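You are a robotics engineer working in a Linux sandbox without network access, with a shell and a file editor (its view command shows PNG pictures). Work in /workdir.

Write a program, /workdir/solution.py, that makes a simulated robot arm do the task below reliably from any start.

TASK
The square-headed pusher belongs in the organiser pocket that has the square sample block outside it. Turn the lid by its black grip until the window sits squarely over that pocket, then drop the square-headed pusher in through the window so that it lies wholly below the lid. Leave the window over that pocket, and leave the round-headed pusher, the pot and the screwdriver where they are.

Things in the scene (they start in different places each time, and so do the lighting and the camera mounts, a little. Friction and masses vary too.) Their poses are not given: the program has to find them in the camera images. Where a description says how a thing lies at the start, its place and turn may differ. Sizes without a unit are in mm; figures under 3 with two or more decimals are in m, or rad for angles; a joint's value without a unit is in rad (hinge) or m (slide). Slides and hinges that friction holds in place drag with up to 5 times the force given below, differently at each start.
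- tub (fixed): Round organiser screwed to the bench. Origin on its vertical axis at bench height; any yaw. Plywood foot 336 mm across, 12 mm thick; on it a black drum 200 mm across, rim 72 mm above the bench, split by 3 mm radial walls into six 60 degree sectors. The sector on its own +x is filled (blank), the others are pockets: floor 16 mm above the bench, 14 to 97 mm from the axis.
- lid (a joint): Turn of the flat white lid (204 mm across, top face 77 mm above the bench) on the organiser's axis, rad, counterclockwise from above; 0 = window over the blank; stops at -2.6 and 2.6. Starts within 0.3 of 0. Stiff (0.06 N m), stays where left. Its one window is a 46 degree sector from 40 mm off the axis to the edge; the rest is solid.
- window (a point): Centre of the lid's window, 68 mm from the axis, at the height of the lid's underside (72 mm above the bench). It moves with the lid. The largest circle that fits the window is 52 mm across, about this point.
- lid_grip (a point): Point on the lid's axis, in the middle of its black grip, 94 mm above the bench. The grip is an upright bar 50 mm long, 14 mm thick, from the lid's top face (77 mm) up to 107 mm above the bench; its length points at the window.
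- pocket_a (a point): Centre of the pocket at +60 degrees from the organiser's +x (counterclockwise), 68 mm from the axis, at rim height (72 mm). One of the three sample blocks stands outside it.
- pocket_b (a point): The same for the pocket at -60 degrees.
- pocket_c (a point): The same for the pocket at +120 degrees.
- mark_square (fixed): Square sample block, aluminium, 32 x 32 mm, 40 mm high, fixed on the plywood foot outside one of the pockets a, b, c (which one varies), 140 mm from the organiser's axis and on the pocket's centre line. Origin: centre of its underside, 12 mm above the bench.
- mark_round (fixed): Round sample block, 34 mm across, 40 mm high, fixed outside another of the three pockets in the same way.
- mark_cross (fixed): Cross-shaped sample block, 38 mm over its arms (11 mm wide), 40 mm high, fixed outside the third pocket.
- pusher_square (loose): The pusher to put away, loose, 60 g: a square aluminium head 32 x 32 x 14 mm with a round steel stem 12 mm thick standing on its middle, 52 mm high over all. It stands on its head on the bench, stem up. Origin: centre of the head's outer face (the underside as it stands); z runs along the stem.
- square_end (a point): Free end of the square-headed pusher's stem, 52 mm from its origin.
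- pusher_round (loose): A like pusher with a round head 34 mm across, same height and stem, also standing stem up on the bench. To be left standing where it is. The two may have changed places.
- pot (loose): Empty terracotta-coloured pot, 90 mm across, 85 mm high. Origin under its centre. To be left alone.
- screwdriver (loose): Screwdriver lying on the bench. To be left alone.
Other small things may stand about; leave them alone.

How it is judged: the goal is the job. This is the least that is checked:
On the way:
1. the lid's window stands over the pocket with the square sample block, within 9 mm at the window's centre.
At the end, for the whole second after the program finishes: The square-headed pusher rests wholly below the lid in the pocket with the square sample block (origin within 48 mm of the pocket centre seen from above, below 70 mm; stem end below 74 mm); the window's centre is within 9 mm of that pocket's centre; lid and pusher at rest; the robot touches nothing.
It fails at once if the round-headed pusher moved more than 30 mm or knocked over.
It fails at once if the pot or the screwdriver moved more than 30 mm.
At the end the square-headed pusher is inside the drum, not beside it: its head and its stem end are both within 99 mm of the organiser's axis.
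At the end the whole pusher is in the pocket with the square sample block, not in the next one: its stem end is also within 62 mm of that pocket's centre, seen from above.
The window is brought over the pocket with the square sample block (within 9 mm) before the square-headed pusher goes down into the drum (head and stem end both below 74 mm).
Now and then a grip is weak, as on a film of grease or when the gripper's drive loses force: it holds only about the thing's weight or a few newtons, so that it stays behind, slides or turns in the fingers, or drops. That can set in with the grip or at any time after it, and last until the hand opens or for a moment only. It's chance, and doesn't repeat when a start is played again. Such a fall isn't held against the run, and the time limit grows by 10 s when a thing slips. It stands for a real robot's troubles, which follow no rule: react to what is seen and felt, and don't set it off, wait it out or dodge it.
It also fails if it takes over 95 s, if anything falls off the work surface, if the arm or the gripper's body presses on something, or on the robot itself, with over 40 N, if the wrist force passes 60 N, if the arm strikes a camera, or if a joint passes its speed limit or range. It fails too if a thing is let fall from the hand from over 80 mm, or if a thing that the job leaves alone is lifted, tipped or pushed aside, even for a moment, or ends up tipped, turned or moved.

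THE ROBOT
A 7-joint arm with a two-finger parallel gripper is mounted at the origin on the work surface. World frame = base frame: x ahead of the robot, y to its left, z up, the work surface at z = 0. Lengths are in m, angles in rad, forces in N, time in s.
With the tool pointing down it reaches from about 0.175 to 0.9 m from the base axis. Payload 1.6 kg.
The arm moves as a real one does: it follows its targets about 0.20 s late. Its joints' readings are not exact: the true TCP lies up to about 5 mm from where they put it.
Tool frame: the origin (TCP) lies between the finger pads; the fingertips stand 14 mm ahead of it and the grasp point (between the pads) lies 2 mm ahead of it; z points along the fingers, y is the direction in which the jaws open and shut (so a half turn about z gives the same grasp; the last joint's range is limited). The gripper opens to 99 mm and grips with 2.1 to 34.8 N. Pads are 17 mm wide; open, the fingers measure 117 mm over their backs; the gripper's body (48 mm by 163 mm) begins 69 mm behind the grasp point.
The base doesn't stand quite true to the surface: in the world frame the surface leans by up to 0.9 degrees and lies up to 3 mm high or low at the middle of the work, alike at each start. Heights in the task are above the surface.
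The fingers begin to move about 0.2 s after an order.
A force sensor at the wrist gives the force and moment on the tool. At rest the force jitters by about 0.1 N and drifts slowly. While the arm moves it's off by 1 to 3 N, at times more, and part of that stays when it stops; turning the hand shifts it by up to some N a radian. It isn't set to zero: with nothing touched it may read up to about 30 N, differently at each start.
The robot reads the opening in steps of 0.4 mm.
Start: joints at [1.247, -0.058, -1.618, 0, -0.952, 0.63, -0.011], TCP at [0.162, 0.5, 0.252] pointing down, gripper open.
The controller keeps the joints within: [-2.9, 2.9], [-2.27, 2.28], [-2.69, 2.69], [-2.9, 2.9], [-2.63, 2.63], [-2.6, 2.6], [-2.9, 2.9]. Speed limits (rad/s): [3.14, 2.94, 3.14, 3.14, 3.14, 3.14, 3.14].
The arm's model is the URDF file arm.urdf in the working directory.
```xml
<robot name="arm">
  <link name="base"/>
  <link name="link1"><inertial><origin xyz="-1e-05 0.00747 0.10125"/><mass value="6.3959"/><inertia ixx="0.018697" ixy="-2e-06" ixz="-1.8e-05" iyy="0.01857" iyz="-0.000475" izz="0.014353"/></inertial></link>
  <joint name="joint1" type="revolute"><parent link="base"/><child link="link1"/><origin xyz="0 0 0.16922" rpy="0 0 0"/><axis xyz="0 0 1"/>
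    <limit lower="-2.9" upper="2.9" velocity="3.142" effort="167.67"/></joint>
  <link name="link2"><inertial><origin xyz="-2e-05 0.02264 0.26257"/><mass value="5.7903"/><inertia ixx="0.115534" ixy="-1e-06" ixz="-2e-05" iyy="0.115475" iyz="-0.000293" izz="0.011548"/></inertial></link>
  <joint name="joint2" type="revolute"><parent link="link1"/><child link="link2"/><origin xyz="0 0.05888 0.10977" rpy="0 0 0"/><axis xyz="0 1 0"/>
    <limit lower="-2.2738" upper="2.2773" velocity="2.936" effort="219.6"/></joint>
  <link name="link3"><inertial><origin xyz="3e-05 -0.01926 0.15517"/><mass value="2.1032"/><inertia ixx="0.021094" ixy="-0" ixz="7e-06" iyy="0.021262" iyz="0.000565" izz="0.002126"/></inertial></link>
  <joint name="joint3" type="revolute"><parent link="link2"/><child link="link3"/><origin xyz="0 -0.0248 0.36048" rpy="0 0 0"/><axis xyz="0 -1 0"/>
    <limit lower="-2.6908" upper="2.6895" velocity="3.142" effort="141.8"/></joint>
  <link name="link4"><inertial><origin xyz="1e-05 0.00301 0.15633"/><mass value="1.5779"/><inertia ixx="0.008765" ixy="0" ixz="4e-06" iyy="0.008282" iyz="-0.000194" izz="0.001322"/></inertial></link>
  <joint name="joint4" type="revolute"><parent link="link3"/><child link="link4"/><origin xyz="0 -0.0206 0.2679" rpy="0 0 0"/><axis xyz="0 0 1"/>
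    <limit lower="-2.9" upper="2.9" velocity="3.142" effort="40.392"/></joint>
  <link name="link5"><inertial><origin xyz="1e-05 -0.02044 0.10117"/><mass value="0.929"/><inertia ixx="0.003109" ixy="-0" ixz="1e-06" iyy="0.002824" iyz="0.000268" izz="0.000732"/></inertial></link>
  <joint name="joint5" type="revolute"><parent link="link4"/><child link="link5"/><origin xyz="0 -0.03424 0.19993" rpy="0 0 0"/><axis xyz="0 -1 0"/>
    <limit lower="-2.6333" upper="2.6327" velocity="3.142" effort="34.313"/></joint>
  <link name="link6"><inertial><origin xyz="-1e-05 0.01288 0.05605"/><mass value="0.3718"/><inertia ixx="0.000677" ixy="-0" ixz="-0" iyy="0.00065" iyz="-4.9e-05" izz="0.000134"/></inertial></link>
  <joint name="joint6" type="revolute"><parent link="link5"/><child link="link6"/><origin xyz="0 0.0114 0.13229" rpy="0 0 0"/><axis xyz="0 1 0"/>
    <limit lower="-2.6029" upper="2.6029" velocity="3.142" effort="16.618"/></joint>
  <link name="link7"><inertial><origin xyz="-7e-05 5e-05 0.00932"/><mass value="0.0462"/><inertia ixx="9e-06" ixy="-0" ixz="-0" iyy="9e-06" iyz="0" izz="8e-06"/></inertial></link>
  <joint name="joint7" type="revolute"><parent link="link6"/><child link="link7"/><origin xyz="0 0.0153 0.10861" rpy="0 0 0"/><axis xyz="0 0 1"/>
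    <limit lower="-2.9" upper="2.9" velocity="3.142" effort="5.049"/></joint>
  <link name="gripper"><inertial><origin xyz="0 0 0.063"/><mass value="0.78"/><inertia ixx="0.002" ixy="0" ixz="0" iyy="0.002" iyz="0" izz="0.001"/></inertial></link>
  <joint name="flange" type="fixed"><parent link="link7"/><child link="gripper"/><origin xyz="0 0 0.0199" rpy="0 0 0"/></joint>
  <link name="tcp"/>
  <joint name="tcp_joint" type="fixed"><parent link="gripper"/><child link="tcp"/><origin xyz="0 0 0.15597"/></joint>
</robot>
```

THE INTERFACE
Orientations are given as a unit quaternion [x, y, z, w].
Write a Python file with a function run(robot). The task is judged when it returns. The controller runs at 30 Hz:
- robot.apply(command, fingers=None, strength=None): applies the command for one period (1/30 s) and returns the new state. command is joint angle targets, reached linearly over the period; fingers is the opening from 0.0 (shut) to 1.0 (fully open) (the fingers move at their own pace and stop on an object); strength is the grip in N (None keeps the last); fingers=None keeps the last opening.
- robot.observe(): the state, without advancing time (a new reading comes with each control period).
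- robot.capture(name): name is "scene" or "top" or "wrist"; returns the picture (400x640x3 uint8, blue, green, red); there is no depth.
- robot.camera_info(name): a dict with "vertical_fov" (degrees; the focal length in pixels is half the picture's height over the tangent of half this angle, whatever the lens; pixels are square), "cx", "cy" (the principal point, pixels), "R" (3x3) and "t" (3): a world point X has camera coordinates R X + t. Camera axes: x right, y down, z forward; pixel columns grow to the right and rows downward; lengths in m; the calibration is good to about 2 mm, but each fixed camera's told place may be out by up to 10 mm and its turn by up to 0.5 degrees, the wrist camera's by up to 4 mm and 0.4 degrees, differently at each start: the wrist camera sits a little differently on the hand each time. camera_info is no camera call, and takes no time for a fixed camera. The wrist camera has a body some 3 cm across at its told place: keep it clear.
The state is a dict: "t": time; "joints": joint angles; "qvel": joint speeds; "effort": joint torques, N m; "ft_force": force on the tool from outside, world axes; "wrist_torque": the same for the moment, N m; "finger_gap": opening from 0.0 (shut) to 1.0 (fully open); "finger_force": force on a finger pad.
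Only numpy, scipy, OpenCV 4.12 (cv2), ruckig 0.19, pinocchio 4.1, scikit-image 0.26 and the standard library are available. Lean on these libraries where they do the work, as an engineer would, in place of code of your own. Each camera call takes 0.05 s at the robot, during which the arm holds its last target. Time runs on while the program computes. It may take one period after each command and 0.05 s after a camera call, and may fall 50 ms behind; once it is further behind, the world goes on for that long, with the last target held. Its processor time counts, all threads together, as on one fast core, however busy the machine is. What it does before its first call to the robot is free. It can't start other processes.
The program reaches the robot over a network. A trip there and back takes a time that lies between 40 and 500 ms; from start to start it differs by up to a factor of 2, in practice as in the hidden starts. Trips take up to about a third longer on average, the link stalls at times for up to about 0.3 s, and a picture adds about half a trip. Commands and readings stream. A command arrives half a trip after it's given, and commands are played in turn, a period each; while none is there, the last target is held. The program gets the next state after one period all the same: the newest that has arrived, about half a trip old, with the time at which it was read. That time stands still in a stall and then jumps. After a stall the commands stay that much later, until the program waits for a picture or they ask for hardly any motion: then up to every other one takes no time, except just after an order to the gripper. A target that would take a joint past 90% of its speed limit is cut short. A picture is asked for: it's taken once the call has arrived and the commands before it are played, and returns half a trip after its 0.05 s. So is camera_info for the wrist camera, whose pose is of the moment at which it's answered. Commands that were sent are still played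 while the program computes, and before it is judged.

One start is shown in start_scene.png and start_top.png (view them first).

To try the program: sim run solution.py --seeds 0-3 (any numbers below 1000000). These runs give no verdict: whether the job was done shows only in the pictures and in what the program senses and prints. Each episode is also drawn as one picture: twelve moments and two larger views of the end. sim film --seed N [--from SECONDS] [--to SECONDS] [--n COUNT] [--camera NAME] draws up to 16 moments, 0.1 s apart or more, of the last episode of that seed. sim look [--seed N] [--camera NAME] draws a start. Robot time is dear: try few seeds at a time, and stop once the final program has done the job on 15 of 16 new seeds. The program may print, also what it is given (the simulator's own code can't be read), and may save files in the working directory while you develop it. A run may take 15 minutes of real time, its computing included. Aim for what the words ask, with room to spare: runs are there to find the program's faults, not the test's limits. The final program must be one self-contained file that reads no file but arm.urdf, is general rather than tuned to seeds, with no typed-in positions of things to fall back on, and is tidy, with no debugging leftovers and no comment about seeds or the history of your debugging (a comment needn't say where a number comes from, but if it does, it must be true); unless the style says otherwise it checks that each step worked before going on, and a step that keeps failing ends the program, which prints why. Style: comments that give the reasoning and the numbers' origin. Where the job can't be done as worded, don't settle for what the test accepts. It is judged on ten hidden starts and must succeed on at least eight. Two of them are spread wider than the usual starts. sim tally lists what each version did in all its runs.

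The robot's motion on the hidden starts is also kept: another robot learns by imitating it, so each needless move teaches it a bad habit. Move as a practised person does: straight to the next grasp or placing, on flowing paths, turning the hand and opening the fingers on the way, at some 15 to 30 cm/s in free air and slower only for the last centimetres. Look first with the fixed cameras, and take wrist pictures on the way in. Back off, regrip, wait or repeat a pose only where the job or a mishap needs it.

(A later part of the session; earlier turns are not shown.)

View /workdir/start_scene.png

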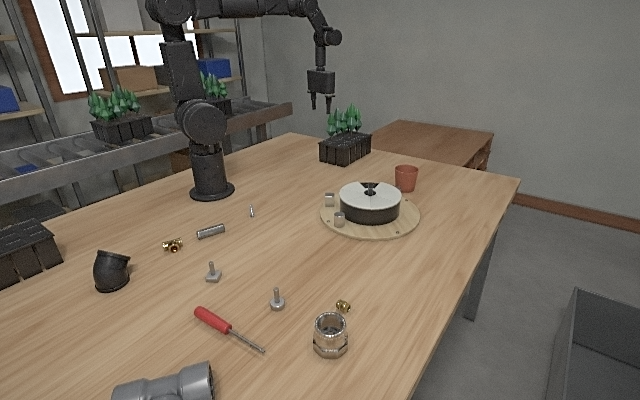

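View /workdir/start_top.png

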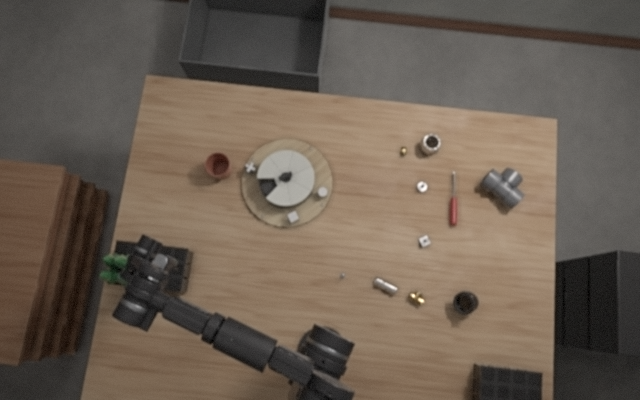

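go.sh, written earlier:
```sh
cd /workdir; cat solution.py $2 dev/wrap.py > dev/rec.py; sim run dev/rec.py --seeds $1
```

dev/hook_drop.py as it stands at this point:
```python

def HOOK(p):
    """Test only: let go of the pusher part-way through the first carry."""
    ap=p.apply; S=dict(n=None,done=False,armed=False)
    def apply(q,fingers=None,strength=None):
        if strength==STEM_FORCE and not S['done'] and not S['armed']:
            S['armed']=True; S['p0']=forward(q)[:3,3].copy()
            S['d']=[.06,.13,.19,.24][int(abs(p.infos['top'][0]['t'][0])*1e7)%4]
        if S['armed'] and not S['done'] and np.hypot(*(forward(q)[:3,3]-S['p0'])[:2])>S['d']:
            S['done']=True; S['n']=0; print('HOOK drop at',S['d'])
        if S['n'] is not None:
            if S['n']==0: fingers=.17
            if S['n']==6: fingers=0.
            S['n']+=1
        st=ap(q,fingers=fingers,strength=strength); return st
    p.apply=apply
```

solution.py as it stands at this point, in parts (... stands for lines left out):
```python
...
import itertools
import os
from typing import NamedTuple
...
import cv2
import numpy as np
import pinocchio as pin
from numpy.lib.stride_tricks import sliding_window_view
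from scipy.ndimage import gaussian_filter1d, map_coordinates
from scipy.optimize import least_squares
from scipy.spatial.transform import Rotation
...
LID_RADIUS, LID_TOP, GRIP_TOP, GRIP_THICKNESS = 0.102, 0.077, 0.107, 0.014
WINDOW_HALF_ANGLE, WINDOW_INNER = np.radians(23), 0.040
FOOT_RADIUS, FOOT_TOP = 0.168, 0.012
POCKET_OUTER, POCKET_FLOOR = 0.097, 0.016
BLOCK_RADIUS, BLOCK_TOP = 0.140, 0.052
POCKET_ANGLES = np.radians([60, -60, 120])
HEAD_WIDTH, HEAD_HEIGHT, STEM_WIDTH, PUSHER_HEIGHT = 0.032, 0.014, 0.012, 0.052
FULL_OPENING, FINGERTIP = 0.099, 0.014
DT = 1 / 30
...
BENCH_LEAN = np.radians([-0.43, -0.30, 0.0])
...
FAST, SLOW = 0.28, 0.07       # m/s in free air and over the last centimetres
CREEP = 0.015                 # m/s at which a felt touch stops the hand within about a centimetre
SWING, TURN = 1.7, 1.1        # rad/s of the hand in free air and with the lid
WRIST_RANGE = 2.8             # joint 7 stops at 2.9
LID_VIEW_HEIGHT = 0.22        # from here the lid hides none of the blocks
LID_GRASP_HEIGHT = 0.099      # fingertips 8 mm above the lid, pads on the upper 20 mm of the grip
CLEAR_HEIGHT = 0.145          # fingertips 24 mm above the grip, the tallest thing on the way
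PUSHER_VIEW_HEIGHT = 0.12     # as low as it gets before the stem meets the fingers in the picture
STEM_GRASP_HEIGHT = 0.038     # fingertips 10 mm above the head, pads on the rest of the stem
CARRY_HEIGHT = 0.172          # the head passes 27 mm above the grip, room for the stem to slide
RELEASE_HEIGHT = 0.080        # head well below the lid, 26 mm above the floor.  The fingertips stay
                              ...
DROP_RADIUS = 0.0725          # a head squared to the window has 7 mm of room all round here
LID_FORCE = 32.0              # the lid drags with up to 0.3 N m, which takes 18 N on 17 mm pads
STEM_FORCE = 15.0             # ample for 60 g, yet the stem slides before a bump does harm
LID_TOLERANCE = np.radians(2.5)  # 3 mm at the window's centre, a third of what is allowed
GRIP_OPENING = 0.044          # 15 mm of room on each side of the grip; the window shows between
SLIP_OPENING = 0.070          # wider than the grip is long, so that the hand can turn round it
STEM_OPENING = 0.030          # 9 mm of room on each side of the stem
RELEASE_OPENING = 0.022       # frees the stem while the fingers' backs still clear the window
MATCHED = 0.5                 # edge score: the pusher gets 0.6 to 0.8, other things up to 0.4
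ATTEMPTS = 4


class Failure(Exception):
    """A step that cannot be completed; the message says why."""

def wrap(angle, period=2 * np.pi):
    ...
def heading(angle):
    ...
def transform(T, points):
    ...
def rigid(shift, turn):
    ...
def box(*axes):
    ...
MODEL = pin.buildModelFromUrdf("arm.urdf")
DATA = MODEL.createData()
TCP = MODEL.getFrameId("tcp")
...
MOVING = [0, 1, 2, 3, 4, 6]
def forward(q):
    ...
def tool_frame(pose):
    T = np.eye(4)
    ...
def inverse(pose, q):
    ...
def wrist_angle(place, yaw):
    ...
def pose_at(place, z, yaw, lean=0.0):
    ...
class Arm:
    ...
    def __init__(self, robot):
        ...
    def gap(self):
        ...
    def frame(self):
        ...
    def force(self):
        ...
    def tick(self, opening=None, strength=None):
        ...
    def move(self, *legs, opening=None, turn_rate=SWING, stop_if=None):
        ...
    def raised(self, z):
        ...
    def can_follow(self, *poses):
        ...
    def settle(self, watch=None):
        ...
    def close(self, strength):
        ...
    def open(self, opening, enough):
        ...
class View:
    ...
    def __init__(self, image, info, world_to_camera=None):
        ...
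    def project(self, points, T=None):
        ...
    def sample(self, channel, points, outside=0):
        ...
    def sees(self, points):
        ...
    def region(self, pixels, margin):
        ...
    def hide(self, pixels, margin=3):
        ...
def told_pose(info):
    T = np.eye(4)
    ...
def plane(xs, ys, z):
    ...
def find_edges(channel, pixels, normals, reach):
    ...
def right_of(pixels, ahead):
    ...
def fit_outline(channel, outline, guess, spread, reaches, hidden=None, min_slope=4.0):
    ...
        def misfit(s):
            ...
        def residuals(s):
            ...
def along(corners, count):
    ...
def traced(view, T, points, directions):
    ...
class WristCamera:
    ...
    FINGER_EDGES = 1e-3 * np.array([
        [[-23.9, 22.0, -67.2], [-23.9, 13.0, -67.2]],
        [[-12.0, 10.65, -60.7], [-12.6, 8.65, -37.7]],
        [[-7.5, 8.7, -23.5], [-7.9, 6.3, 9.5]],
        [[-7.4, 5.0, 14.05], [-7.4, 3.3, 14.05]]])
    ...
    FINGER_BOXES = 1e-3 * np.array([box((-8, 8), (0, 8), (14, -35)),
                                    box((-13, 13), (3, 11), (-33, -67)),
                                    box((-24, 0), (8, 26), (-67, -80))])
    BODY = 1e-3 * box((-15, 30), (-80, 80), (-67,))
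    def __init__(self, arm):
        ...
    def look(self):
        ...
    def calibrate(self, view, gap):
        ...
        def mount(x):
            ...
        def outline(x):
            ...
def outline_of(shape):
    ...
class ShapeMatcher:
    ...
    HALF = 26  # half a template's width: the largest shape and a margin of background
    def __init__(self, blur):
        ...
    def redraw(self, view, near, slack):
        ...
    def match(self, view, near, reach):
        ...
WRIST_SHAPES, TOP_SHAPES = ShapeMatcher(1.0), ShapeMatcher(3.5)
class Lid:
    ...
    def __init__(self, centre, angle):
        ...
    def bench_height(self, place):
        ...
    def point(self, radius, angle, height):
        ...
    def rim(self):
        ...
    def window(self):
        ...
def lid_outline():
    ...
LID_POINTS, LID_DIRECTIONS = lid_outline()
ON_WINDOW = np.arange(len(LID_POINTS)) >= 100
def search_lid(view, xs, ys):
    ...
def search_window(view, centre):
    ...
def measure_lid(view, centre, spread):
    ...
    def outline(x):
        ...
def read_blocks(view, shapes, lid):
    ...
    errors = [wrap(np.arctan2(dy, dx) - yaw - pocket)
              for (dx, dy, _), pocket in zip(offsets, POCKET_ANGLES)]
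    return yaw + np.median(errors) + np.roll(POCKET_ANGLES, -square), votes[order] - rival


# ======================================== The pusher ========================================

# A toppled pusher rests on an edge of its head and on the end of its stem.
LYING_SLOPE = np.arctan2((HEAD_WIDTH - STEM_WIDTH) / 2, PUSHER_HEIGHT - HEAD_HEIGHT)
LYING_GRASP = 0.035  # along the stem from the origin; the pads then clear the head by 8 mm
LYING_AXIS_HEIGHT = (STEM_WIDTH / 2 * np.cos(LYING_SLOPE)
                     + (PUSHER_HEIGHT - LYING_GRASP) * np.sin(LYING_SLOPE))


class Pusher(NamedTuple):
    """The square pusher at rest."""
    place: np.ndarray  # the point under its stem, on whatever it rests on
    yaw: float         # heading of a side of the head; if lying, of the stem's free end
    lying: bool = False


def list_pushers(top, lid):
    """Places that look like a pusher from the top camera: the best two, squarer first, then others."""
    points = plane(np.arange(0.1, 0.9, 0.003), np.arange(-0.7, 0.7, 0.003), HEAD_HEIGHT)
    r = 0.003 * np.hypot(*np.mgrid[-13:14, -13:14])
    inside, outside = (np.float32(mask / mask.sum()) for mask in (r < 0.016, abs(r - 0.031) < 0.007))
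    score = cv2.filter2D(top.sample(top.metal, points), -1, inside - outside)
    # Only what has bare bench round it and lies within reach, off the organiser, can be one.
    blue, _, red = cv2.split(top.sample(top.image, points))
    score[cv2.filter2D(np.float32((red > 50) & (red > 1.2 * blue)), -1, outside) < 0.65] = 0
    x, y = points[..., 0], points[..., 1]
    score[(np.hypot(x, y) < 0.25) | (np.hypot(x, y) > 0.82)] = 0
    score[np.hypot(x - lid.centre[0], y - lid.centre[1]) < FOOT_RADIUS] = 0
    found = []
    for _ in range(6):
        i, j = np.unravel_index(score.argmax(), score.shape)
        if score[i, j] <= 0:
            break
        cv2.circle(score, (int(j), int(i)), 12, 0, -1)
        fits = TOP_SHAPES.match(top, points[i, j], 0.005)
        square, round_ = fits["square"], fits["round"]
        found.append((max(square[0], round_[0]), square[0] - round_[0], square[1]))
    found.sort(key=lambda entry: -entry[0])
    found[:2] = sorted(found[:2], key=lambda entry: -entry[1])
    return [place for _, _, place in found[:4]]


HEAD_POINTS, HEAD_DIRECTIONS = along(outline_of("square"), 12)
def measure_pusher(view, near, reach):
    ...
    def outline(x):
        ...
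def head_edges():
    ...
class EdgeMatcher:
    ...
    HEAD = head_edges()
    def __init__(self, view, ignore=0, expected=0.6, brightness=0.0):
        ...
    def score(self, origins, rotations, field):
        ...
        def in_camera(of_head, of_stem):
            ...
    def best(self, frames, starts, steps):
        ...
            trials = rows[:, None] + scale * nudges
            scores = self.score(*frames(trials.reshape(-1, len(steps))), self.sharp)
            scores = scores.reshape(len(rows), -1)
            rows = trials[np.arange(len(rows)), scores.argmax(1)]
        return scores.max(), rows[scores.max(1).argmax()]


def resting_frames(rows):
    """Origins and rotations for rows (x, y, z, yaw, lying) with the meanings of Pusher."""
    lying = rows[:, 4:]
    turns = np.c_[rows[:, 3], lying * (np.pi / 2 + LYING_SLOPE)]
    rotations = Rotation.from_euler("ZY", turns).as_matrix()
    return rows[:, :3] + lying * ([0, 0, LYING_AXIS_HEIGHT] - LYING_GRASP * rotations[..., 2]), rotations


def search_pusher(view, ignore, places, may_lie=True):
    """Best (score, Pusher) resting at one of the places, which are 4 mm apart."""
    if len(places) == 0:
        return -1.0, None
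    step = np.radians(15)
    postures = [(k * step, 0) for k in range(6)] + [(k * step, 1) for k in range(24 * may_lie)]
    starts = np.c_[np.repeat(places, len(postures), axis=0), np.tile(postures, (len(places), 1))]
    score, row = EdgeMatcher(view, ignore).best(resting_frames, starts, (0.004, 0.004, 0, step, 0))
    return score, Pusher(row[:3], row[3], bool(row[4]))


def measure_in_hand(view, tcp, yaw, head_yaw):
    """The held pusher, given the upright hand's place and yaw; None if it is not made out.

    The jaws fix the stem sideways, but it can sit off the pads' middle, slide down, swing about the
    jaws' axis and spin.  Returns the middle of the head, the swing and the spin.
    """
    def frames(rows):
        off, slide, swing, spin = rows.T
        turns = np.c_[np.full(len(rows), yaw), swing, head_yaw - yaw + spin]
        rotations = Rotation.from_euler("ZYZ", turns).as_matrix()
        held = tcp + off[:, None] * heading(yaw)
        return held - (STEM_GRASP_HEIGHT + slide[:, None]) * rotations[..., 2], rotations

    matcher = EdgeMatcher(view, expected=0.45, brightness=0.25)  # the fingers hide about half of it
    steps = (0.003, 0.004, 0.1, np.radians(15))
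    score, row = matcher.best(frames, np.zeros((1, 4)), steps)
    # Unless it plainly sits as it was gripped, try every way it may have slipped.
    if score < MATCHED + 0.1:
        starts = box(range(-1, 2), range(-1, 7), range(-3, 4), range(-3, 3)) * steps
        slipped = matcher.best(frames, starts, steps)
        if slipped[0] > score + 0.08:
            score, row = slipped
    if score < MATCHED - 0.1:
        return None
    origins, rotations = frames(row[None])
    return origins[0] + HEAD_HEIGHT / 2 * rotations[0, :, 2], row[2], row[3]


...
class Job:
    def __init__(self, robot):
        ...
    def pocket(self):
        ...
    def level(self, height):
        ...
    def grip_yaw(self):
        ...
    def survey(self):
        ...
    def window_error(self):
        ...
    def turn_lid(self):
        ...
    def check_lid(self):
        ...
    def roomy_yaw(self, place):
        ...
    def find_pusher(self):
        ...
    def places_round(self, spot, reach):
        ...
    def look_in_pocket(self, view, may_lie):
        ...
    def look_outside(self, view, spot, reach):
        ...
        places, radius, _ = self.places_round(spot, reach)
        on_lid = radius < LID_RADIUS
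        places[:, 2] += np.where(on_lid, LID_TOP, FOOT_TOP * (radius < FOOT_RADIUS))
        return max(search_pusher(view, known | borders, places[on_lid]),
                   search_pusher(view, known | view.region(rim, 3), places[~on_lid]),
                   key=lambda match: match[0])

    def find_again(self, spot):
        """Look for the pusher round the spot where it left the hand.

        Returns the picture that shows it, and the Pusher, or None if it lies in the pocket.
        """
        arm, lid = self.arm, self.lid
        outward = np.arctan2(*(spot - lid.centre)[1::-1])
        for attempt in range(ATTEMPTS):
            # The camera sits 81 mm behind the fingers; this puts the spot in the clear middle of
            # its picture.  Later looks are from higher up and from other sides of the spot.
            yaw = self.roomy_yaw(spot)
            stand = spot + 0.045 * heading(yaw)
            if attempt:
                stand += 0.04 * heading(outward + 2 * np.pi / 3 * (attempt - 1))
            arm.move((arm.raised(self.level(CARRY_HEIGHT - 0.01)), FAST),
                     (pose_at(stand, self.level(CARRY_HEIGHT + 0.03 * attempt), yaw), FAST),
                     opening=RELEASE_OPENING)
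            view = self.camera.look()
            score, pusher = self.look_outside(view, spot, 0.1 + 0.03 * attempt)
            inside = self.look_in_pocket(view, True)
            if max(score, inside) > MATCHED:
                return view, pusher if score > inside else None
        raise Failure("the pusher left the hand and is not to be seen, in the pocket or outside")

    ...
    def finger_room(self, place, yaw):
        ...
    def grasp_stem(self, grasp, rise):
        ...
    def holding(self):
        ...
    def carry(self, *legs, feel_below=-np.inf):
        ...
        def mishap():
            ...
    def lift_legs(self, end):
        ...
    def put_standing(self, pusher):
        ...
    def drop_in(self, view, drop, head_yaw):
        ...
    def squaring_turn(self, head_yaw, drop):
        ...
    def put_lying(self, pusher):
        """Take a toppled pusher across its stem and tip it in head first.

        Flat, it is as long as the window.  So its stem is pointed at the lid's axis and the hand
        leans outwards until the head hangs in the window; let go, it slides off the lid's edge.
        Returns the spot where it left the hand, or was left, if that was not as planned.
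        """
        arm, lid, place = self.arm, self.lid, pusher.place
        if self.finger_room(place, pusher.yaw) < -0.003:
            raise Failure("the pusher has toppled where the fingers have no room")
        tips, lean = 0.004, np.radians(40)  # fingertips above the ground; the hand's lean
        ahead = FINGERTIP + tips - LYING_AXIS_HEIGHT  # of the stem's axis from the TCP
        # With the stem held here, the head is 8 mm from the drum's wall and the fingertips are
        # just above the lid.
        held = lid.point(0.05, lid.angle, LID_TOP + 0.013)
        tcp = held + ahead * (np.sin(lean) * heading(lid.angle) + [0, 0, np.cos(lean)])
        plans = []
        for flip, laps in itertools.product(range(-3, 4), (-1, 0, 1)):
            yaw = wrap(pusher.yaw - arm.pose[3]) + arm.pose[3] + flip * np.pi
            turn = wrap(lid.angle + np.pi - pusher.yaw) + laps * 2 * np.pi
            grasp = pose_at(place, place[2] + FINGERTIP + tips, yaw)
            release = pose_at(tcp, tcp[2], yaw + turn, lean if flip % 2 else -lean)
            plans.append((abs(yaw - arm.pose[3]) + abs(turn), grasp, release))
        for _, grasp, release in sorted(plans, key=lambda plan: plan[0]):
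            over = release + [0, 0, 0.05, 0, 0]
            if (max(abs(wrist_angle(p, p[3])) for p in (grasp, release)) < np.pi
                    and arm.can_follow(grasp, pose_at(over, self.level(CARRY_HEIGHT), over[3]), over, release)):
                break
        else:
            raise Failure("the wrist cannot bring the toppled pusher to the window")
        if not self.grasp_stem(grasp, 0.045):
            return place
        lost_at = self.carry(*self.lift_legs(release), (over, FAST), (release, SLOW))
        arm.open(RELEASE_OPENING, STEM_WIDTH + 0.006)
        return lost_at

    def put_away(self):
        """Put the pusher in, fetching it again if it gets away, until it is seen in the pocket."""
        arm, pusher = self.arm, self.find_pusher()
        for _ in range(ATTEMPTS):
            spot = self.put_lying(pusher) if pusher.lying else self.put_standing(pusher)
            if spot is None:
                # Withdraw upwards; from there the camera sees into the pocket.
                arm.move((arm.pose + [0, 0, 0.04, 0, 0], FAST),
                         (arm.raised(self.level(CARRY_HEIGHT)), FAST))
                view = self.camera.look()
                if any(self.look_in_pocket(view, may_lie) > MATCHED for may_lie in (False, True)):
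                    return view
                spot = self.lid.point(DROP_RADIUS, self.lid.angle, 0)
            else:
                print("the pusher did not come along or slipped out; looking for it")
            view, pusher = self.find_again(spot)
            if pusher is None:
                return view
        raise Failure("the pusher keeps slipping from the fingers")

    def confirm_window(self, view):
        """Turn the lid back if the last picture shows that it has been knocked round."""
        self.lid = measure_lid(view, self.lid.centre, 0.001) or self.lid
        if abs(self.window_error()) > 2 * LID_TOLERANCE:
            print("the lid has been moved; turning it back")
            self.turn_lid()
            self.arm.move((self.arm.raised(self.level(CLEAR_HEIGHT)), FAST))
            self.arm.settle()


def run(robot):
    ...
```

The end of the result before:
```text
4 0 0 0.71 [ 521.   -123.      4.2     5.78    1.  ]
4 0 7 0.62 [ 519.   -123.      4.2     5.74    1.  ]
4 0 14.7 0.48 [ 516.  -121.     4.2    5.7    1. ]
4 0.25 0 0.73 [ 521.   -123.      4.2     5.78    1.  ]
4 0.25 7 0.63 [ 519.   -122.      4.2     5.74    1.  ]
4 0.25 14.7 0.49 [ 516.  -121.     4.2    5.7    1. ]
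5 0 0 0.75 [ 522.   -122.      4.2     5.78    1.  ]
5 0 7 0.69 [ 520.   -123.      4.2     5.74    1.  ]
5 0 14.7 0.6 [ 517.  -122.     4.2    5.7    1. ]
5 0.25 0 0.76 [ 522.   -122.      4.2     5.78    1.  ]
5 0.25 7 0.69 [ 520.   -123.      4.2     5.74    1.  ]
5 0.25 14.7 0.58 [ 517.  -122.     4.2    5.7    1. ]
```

```bash
cd /workdir; python3 - <<'E'
s=open('solution.py').read()
def rep(a,b,n=1):
    global s
    assert s.count(a)>=1,a
    s=s.replace(a,b)
def between(a,b,new):
    global s
    i=s.index(a); j=s.index(b,i); s=s[:i]+new+s[j:]
between("# A toppled pusher rests","def list_pushers",'''# A toppled pusher lies flat on a side of its head, or is propped on the end of its stem.  These are
# the angles of its stem from upright.
LYING_TILTS = np.pi / 2 + np.array([0, np.arctan2((HEAD_WIDTH - STEM_WIDTH) / 2,
                                                  PUSHER_HEIGHT - HEAD_HEIGHT)])
LYING_GRASP = 0.035  # along the stem from the origin; the pads then clear the head by 8 mm or more


def lying_grasp_height(tilt):
    """Height of the stem's axis at LYING_GRASP; the pusher rests on its head's inner edge."""
    return HEAD_WIDTH / 2 * np.sin(tilt) + (LYING_GRASP - HEAD_HEIGHT) * np.cos(tilt)


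class Pusher(NamedTuple):
    """The square pusher at rest."""
    place: np.ndarray  # the point under where its stem is gripped, on whatever it rests on
    yaw: float         # heading of a side of the head; if lying, of the stem's free end
    tilt: float = 0.0  # 0 if it stands, else one of LYING_TILTS


''')
between("def resting_frames","def search_pusher",'''def resting_frames(rows):
    """Origins and rotations for rows (x, y, z, yaw, tilt) with the meanings of Pusher."""
    rotations, tilt = Rotation.from_euler("ZY", rows[:, 3:]).as_matrix(), rows[:, 4:]
    lying = lying_grasp_height(tilt) * [0, 0, 1] - LYING_GRASP * rotations[..., 2]
    return rows[:, :3] + (tilt > 0) * lying, rotations


''')
rep('''    postures = [(k * step, 0) for k in range(6)] + [(k * step, 1) for k in range(24 * may_lie)]
''','''    postures = box(step * np.arange(6), (0,))
    if may_lie:
        postures = np.vstack([postures, box(step * np.arange(24), LYING_TILTS)])
''')
rep("Pusher(row[:3], row[3], bool(row[4]))","Pusher(row[:3], *row[3:])")
rep("pusher.lying","pusher.tilt")
between("        tips, lean =","        tcp = held",'''        axis, lean = lying_grasp_height(pusher.tilt), np.radians(38)
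        tips = max(axis - 0.009, 0.004)  # the fingertips reach round the stem but not to the ground
        ahead = FINGERTIP + tips - axis  # of the stem's axis from the TCP
        # With the stem held here, the head is 8 mm from the drum's wall and the fingertips are
        # just above the lid.
        held = lid.point(0.05, lid.angle, LID_TOP + 0.015)
''')
rep("the pusher gets 0.6 to 0.8, other things up to 0.4","the pusher gets 0.65 to 0.85, clutter up to 0.45")
rep("MATCHED = 0.5  ","MATCHED = 0.55 ")
rep("if score < MATCHED + 0.1:","if score < MATCHED:")
rep("    if score < MATCHED - 0.1:\n        return None","    if score < 0.4:  # half hidden, it scores lower here than elsewhere\n        return None")
open('solution.py','w').write(s)
E
cat > dev/hook_mix.py <<'E'

def HOOK(p):
    """Test only: feeble first lid grip, and let go of the pusher shortly before the window."""
    ap=p.apply; S=dict(n=None,lid=False,go=False,done=False)
    oc=Job.carry
    def carry(s,*legs,**k):
        if not S['go']: S['go']=True; S['end']=legs[-1][0][:2]; S['d']=[.012,.04,.07][int(abs(p.infos['top'][0]['t'][0])*1e7)%3]
        return oc(s,*legs,**k)
    Job.carry=carry
    def apply(q,fingers=None,strength=None):
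        if strength==LID_FORCE and not S['lid']: S['lid']=True; strength=2.1
        if S['go'] and not S['done'] and np.hypot(*(forward(q)[:2,3]-S['end']))<S['d']:
            S['done']=True; S['n']=0; print('HOOK drop at',S['d'])
        if S['n'] is not None:
            if S['n']==0: fingers=.16
            if S['n']==4: fingers=0.
            S['n']+=1
        return ap(q,fingers=fingers,strength=strength)
    p.apply=apply
E
cat > dev/hook_high.py <<'E'

def HOOK(p):
    """Test only: grip the stem 16 mm too high and 3 mm off, as if it had slid."""
    og=Job.grasp_stem
    Job.grasp_stem=lambda s,g,r: og(s,g+np.r_[.003*heading(g[3])+[0,0,.016],0,0],r)
E
bash dev/go.sh 12,13,14,15 dev/hook_mix.py; bash dev/go.sh 16 dev/hook_high.py
```

```text
seed 12: ran (23.3 s, 2.37 s of it while the program computed)
  peaks (forces smoothed over 0.04 s; joint_speed as a share of its limit): {'wrist_N': 3.88, 'joint_speed': 0.43}
  printed:
      read_blocks (324.8, 0.029)
      read_blocks (325.5, 0.125)
    the window is 35 degrees off; turning again
      measure_pusher (array([ 0.4718, -0.2952,  0.0051]), 0.08)
    HOOK drop at 0.04
    the pusher did not come along or slipped out; looking for it
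      best (0.54, array([0.5918, 0.1521, 0.0803, 1.2174, 0.    ]))
      best (0.34, array([0.564 , 0.0601, 0.0158, 1.6101, 1.8281]))
      best (0.87, array([0.5861, 0.1518, 0.0193, 1.2174, 0.    ]))
    done: the pusher is in the square block's pocket, with the window over it
    key 767002 t 19.9 lid err 0.48 lid [0.5411 0.1825 0.0798] Fmax [8.7 8.8 4.2] pics 6
seed 13: ran (23.74 s, 2.02 s of it while the program computed)
  peaks (forces smoothed over 0.04 s; joint_speed as a share of its limit): {'wrist_N': 4.7, 'joint_speed': 0.4}
  printed:
      read_blocks (331.2, 0.013)
      read_blocks (331.6, 0.094)
    the window is 31 degrees off; turning again
      measure_pusher (array([ 0.6422, -0.2186,  0.0054]), 1.28)
    HOOK drop at 0.04
    the pusher did not come along or slipped out; looking for it
      best (0.41, array([0.6484, 0.031 , 0.0814, 1.0079, 0.    ]))
      best (0.31, array([ 0.6172, -0.0836,  0.0171,  0.4712,  1.8281]))
      best (0.89, array([0.6469, 0.0343, 0.0204, 0.9948, 0.    ]))
    done: the pusher is in the square block's pocket, with the window over it
    key 642151 t 20.4 lid err -0.03 lid [0.5828 0.0697 0.0812] Fmax [ 8.  16.1  5.5] pics 6
seed 14: ran (22.98 s, 2.23 s of it while the program computed)
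  peaks (forces smoothed over 0.04 s; joint_speed as a share of its limit): {'wrist_N': 7.27, 'joint_speed': 0.36}
  printed:
      read_blocks (44.7, 0.03)
      read_blocks (44.7, 0.101)
    the window is -42 degrees off; turning again
      measure_pusher (array([ 0.6539, -0.2908,  0.0064]), 1.4)
    HOOK drop at 0.07
    the pusher did not come along or slipped out; looking for it
      best (0.41, array([0.6402, 0.0412, 0.0812, 0.7723, 0.    ]))
      best (0.29, array([ 0.643 , -0.0926,  0.0172,  2.1729,  1.5708]))
      best (0.57, array([0.6269, 0.0525, 0.0201, 0.7723, 0.    ]))
    done: the pusher is in the square block's pocket, with the window over it
    key 371075 t 19.9 lid err -0.2 lid [0.5682 0.0013 0.0808] Fmax [5.7 7.6 6.2] pics 6
seed 15: ran (23.62 s, 1.32 s of it while the program computed)
  peaks (forces smoothed over 0.04 s; joint_speed as a share of its limit): {'wrist_N': 7.81, 'joint_speed': 0.36}
  printed:
      read_blocks (136.9, 0.041)
      read_blocks (137.5, 0.102)
    the window is -26 degrees off; turning again
      measure_pusher (array([ 0.4814, -0.2774,  0.0052]), 0.72)
    HOOK drop at 0.012
    the pusher did not come along or slipped out; looking for it
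      best (0.37, array([0.4553, 0.201 , 0.0793, 0.8247, 0.    ]))
      best (0.29, array([0.3793, 0.3122, 0.0131, 0.1309, 1.8281]))
      best (0.72, array([0.4329, 0.2474, 0.0178, 0.2487, 0.    ]))
    done: the pusher is in the square block's pocket, with the window over it
    key 557667 t 21.2 lid err 0.17 lid [0.4715 0.185  0.0787] Fmax [12.   8.7  4.9] pics 7
seed 12 drawn, picture: /workdir/pics/film_35_12.png
seed 13 drawn, picture: /workdir/pics/film_35_13.png
seed 14 drawn, picture: /workdir/pics/film_35_14.png
seed 15 drawn, picture: /workdir/pics/film_35_15.png
4 run
seed 16: ran (22.29 s, 0.35 s of it while the program computed)
  peaks (forces smoothed over 0.04 s; joint_speed as a share of its limit): {'wrist_N': 7.49, 'joint_speed': 0.35}
  printed:
      read_blocks (31.2, 0.023)
      read_blocks (31.7, 0.103)
      measure_pusher (array([ 0.4848, -0.2958,  0.0051]), 0.66)
      best (0.36, array([0.0009, 0.0014, 0.095 , 0.0393]))
      best (0.68, array([-0.0006,  0.0186,  0.03  ,  0.    ]))
      best (0.74, array([0.5173, 0.2795, 0.0178, 0.6152, 0.    ]))
    done: the pusher is in the square block's pocket, with the window over it
    key 227713 t 20.4 lid err 0.01 lid [0.4568 0.2347 0.0788] Fmax [ 5.1 10.   5.7] pics 6
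seed 16 drawn, picture: /workdir/pics/film_36_16.png
1 run
```

```bash
cd /workdir; python3 - <<'E'
import pickle,cv2,numpy as np
ims=[]
for k in '767002 642151 371075 557667'.split():
    D=pickle.load(open(f'data/r_{k}.pkl','rb')); ims+=[D['shots'][i][1] for i in (2,3,-1)]
cv2.imwrite('/tmp/a.png',np.vstack([np.hstack(ims[i:i+3]) for i in range(0,len(ims),3)]))
E
```

View /tmp/a.png

View /workdir/pics/film_35_14.png

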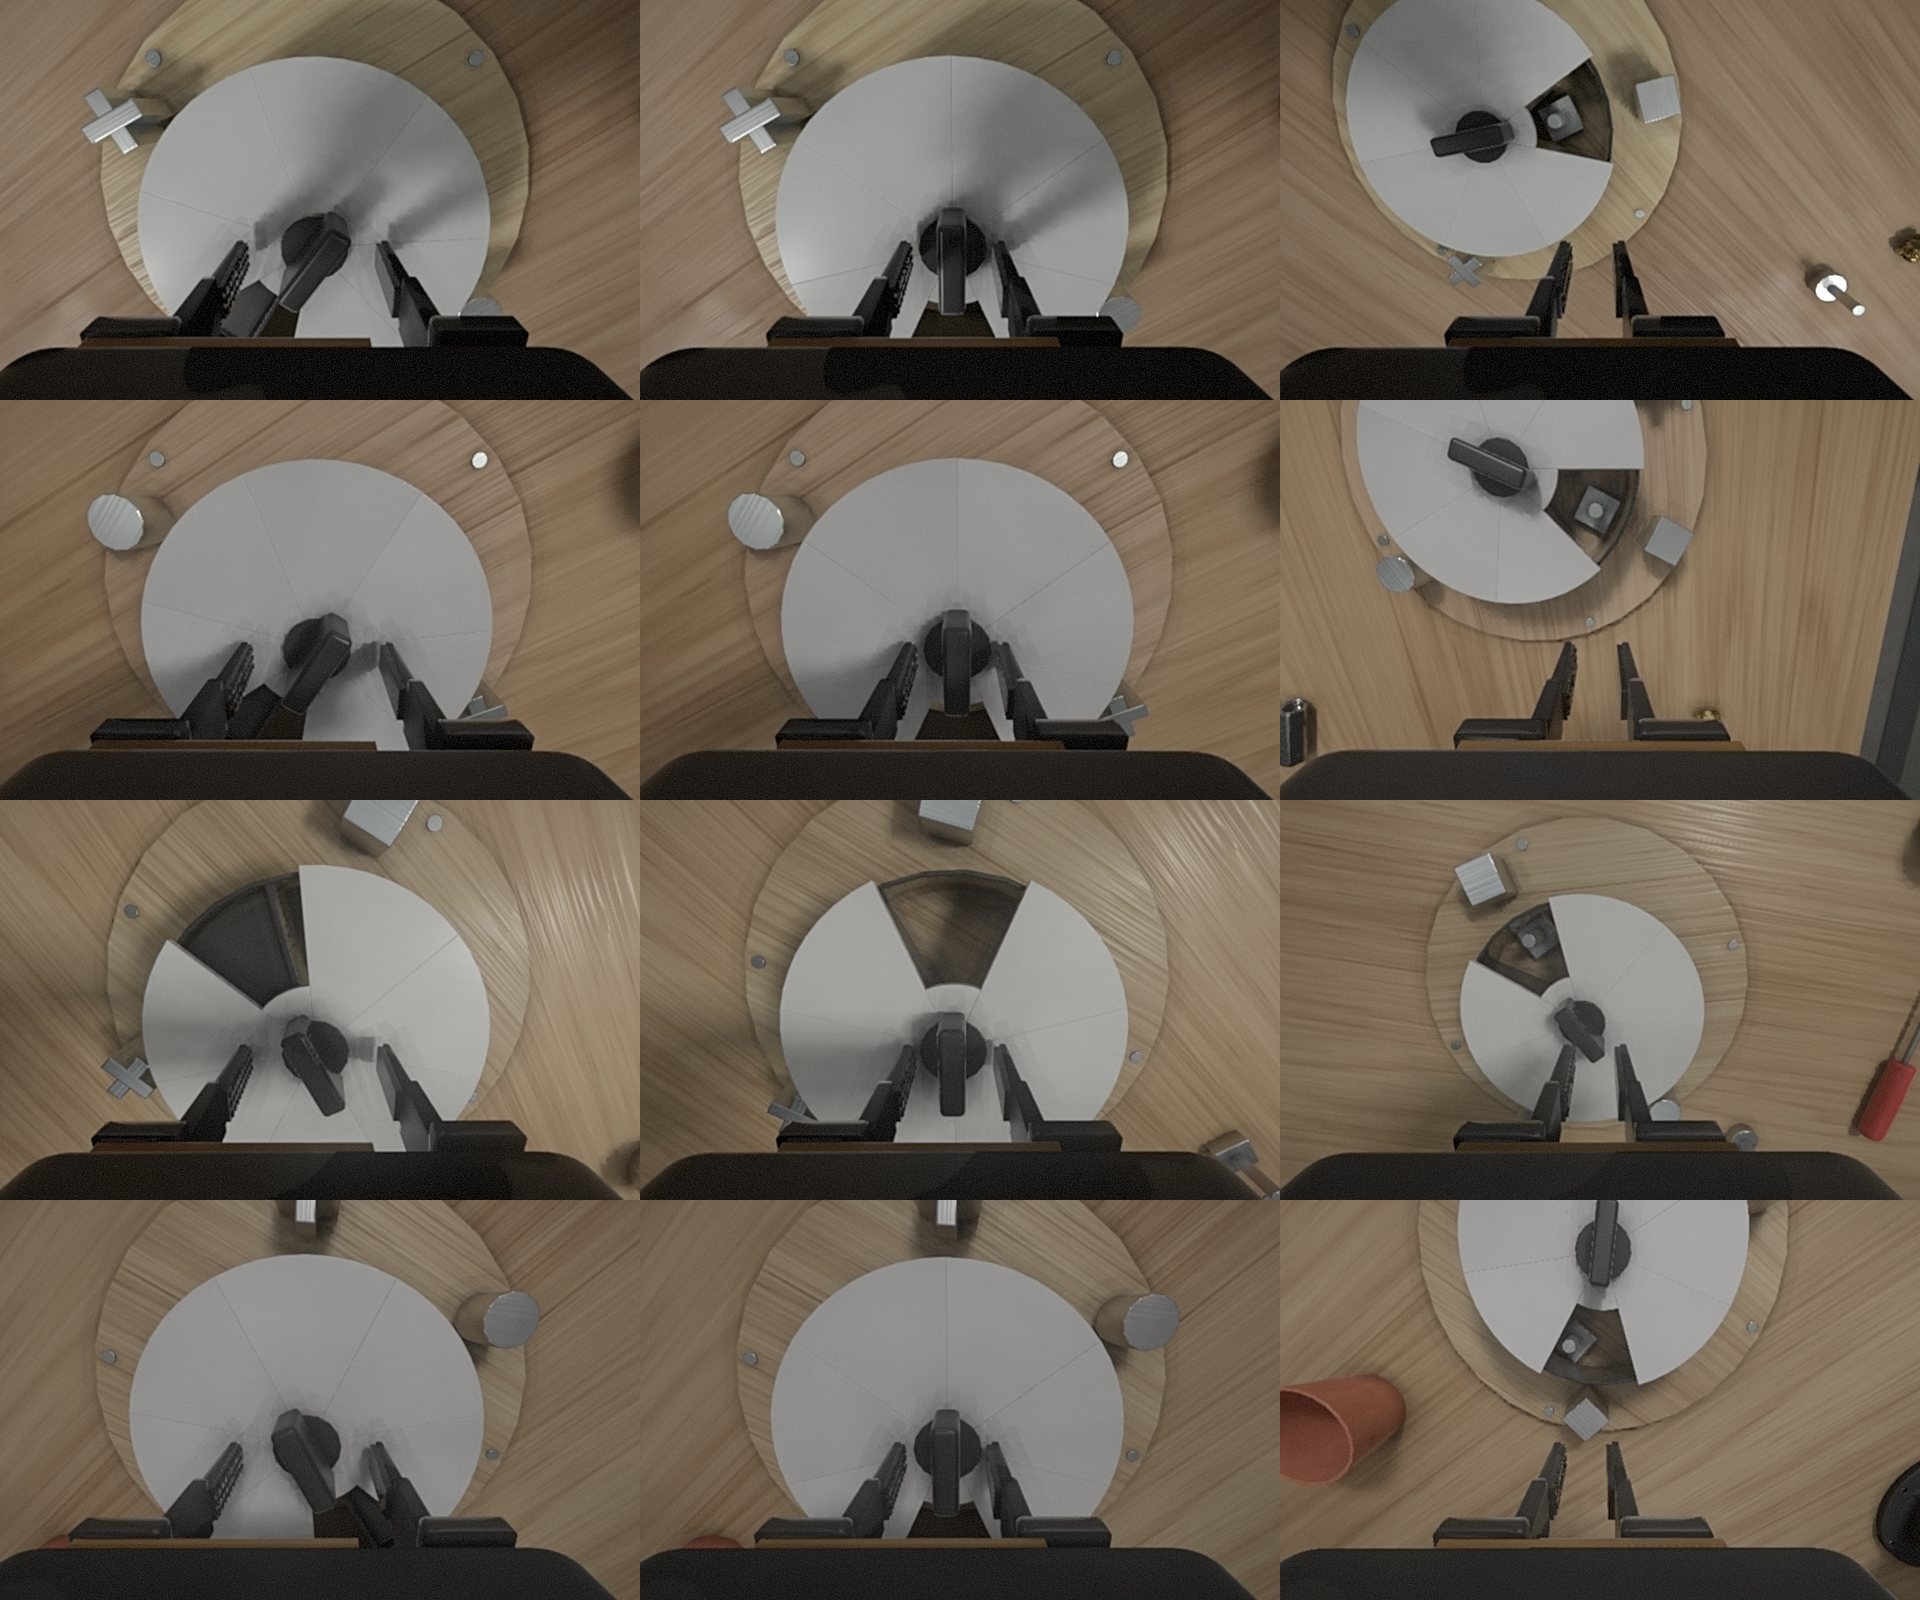

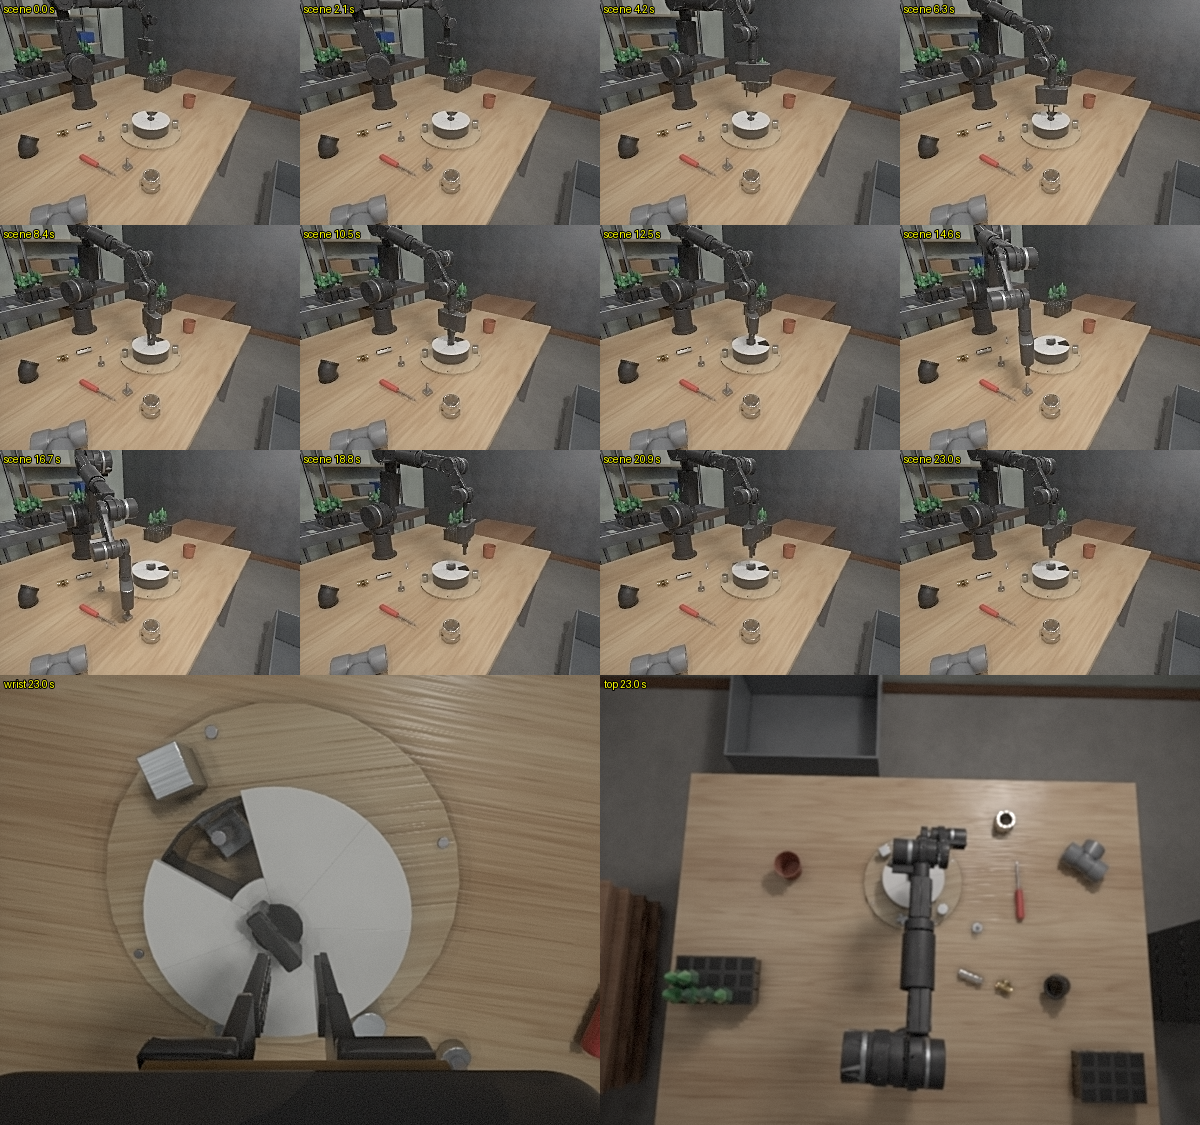

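```bash
cd /workdir; python3 - <<'E'
s=open('solution.py').read()
def rep(a,b,n=1):
    global s
    assert s.count(a)>=1,a
    s=s.replace(a,b)
def between(a,b,new):
    global s
    i=s.index(a); j=s.index(b,i); s=s[:i]+new+s[j:]
rep('''    def find_again(self, spot):
        """Look for the pusher round the spot where it left the hand.

        Returns the picture that shows it, and the Pusher, or None if it lies in the pocket.
        """''','''    def whereabouts(self, view, spot, reach):
        """IN_POCKET, or the Pusher if it is outside near the spot, or None if it is not seen."""
        # A pusher above the window, or stuck in it, also looks a little like one in the pocket, so
        # only a plain match spares the slower comparison with every other pose.
        if self.look_in_pocket(view, False) > MATCHED + 0.08:
            return IN_POCKET
        inside = self.look_in_pocket(view, True)
        outside, pusher = self.look_outside(view, spot, reach)
        if max(inside, outside) < MATCHED:
            return None
        return IN_POCKET if inside > outside else pusher

    def find_again(self, spot):
        """Look for the pusher round the spot where it left the hand: (picture, whereabouts)."""''')
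between("            score, pusher = self.look_outside(view, spot, 0.1",'        raise Failure("the pusher left','''            found = self.whereabouts(view, spot, 0.1 + 0.03 * attempt)
            if found is not None:
                return view, found
''')
between("    def put_away(self):","    def confirm_window",'''    def put_away(self):
        """Put the pusher in, fetching it again if it gets away.  Returns the picture that shows it
        in the pocket."""
        arm, found = self.arm, self.find_pusher()
        for _ in range(ATTEMPTS):
            spot = self.put_lying(found) if found.tilt else self.put_standing(found)
            if spot is None:
                # Withdraw upwards; from there the camera sees into the pocket.
                arm.move((arm.pose + [0, 0, 0.04, 0, 0], FAST),
                         (arm.raised(self.level(CARRY_HEIGHT)), FAST))
                view, spot = self.camera.look(), self.lid.point(DROP_RADIUS, self.lid.angle, 0)
                found = self.whereabouts(view, spot, 0.06)
            else:
                print("the pusher did not come along or slipped out; looking for it")
                found = None
            if found is None:
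                view, found = self.find_again(spot)
            if found is IN_POCKET:
                return view
        raise Failure("the pusher keeps getting away from the fingers")

''')
rep("def list_pushers",'IN_POCKET = "in the pocket"\n\n\ndef list_pushers')
open('solution.py','w').write(s)
E
cat > dev/hook_lid.py <<'E'

def HOOK(p):
    """Test only: leave the pusher on the lid, standing or toppled, instead of dropping it in."""
    od=Job.drop_in; S=dict(done=False)
    def drop_in(s,view,drop,hy):
        if S['done']: return od(s,view,drop,hy)
        S['done']=True; a=s.arm; k=int(abs(p.infos['top'][0]['t'][0])*1e7)
        topple=k%2; spot=s.lid.point(.062,s.lid.angle+(1.7 if k%3 else -2.2),0); print('HOOK topple',topple,spot)
        y=a.pose[3]; tang=s.lid.angle+(1.7 if k%3 else -2.2)+np.pi/2+.3; y=y+wrap(tang-y,np.pi) if topple else y
        if abs(wrist_angle(spot,y))>2.2: y+=np.pi*np.sign(wrist_angle(spot,y))
        a.move((pose_at(spot,a.pose[2],y,.9*topple),FAST),(pose_at(spot,s.level(.135),y,.9*topple),FAST)); a.settle(); a.open(.03,.025)
        a.move((a.pose+[0,0,.04,0,0],FAST))
        return spot
    Job.drop_in=drop_in
E
bash dev/go.sh 0,1,2,17 dev/hook_lid.py
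```

```text
seed 0: ran (35.25 s, 5.3 s of it while the program computed)
  peaks (forces smoothed over 0.04 s; joint_speed as a share of its limit): {'wrist_N': 12.32, 'joint_speed': 0.37}
  printed:
      read_blocks (117.5, 0.021)
      read_blocks (118.9, 0.133)
      measure_pusher (array([ 0.5781, -0.2024,  0.0053]), 1.27)
    HOOK topple 0 [0.5402 0.0253 0.0041]
    the pusher did not come along or slipped out; looking for it
      best (0.17, array([0.5617, 0.1284, 0.0194, 0.5629, 0.    ]))
      best (0.23, array([0.5755, 0.1408, 0.0194, 5.0265, 1.8281]))
      best (0.45, array([0.5348, 0.0267, 0.0811, 0.6152, 0.    ]))
      best (0.32, array([0.4582, 0.0813, 0.0153, 3.1023, 1.5708]))
      best (0.1, array([0.5815, 0.1428, 0.0194, 0.    , 0.    ]))
      best (0.23, array([0.5517, 0.1464, 0.0192, 5.2491, 1.8281]))
      best (0.44, array([0.5342, 0.0259, 0.0811, 0.6152, 0.    ]))
      best (0.38, array([0.4482, 0.0827, 0.0152, 0.    , 1.8281]))
      best (0.22, array([0.5765, 0.1024, 0.0197, 0.5236, 0.    ]))
      best (0.3, array([0.5391, 0.1316, 0.0193, 5.5894, 1.5708]))
      best (0.56, array([0.5348, 0.0267, 0.0811, 0.6152, 0.    ]))
      best (0.34, array([ 0.4568,  0.0839,  0.0152, -0.0916,  1.8281]))
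      best (0.67, array([0.0009, 0.0026, 0.03  , 0.    ]))
      best (0.74, array([0.5483, 0.1236, 0.0194, 0.5367, 0.    ]))
    done: the pusher is in the square block's pocket, with the window over it
    key 523924 t 33.5 lid err -0.17 lid [0.589  0.0613 0.0819] Fmax [7.5 6.2 9.2] pics 10
seed 1: ran (31.91 s, 2.88 s of it while the program computed)
  peaks (forces smoothed over 0.04 s; joint_speed as a share of its limit): {'wrist_N': 8.59, 'joint_speed': 0.59}
  printed:
      read_blocks (217.4, 0.017)
      read_blocks (217.6, 0.108)
      measure_pusher (array([ 0.5316, -0.1852,  0.0048]), 0.06)
    HOOK topple 1 [0.6802 0.1272 0.0039]
    the pusher did not come along or slipped out; looking for it
      best (0.18, array([0.5987, 0.1538, 0.0193, 0.6545, 0.    ]))
      best (0.31, array([0.5493, 0.1466, 0.019 , 0.3011, 1.5708]))
      best (0.58, array([ 0.6922,  0.1598,  0.0807, -0.2487,  0.    ]))
      best (0.24, array([0.7602, 0.1452, 0.0162, 2.9191, 1.8281]))
      best (0.55, array([ 0.    , -0.0014, -0.03  ,  0.0393]))
      best (0.57, array([0.5747, 0.1302, 0.0193, 0.6021, 0.    ]))
      best (0.57, array([0.5747, 0.13  , 0.0193, 0.6152, 0.    ]))
      best (0.34, array([0.5941, 0.1389, 0.0803, 0.6938, 0.    ]))
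      best (0.23, array([0.5723, 0.0775, 0.0156, 0.7854, 1.5708]))
    done: the pusher is in the square block's pocket, with the window over it
    key 825827 t 29.5 lid err 0.28 lid [0.6375 0.1706 0.0808] Fmax [6.1 7.1 4.8] pics 8
seed 2: ran (36.3 s, 10.12 s of it while the program computed)
  peaks (forces smoothed over 0.04 s; joint_speed as a share of its limit): {'wrist_N': 7.49, 'joint_speed': 0.89}
  printed:
      read_blocks (151.0, 0.024)
      read_blocks (152.5, 0.091)
      measure_pusher (array([ 0.5497, -0.2473,  0.0056]), 0.68)
    HOOK topple 1 [0.5878 0.1781 0.0031]
    the pusher did not come along or slipped out; looking for it
      best (0.23, array([0.4655, 0.1512, 0.0186, 0.4843, 0.    ]))
      best (0.35, array([0.4621, 0.174 , 0.0184, 1.4399, 1.8281]))
      best (0.51, array([ 0.619 ,  0.1615,  0.0803, -0.0393,  0.    ]))
      best (0.28, array([0.6204, 0.2307, 0.0148, 3.927 , 1.5708]))
      best (0.23, array([0.4803, 0.1614, 0.0186, 1.0079, 0.    ]))
      best (0.33, array([0.4581, 0.1706, 0.0185, 1.2566, 1.8281]))
      best (0.44, array([0.6178, 0.1627, 0.0803, 1.5184, 0.    ]))
      best (0.28, array([0.6272, 0.2375, 0.0148, 3.8877, 1.8281]))
      best (0.29, array([0.4979, 0.1638, 0.0187, 0.9948, 0.    ]))
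      best (0.35, array([0.4779, 0.1712, 0.0185, 4.2804, 1.5708]))
      best (0.5, array([ 0.615 ,  0.1621,  0.0803, -0.0785,  0.    ]))
      best (0.29, array([0.6306, 0.2529, 0.0147, 0.6152, 0.    ]))
      best (0.25, array([0.4929, 0.1688, 0.0187, 1.0996, 0.    ]))
      best (0.31, array([0.4747, 0.1806, 0.0185, 4.2804, 1.5708]))
      best (0.54, array([ 0.6204,  0.1627,  0.0803, -0.0393,  0.    ]))
      best (0.3, array([0.4472, 0.0747, 0.0151, 0.6938, 1.5708]))
    stopped: the pusher left the hand and is not to be seen, in the pocket or outside
    key 776523 t 32.2 lid err -0.36 lid [0.5324 0.1502 0.08  ] Fmax [ 6.8 10.2  6.4] pics 9
seed 17: ran (33.21 s, 3.91 s of it while the program computed)
  peaks (forces smoothed over 0.04 s; joint_speed as a share of its limit): {'wrist_N': 9.06, 'joint_speed': 0.35}
  printed:
      read_blocks (62.4, 0.022)
      read_blocks (62.6, 0.118)
      measure_pusher (array([ 0.6009, -0.2061,  0.0049]), 0.06)
    HOOK topple 0 [0.5217 0.1322 0.0023]
    the pusher did not come along or slipped out; looking for it
      best (0.25, array([0.4944, 0.2259, 0.0174, 1.1388, 0.    ]))
      best (0.34, array([0.5096, 0.2453, 0.0174, 6.1916, 1.8281]))
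      best (0.55, array([0.5175, 0.1334, 0.0793, 1.0472, 0.    ]))
      best (0.27, array([0.5917, 0.1142, 0.0148, 2.4871, 1.5708]))
      best (0.25, array([0.4932, 0.2311, 0.0175, 1.1781, 0.    ]))
      best (0.4, array([0.4944, 0.2685, 0.0172, 4.5815, 1.8281]))
      best (0.7, array([0.5183, 0.1336, 0.0793, 1.0865, 0.    ]))
      best (0.31, array([0.6037, 0.1268, 0.0148, 5.7596, 1.5708]))
      best (0.69, array([0.0029, 0.0038, 0.045 , 0.0393]))
      best (0.78, array([0.5224, 0.2567, 0.0174, 1.0079, 0.    ]))
    done: the pusher is in the square block's pocket, with the window over it
    key 680064 t 31.5 lid err 0.15 lid [0.493  0.1881 0.0792] Fmax [ 9.7 16.2  6.5] pics 9
seed 0 drawn, picture: /workdir/pics/film_40_0.png
seed 1 drawn, picture: /workdir/pics/film_40_1.png
seed 2 drawn, picture: /workdir/pics/film_40_2.png
seed 17 drawn, picture: /workdir/pics/film_40_17.png
4 run
```

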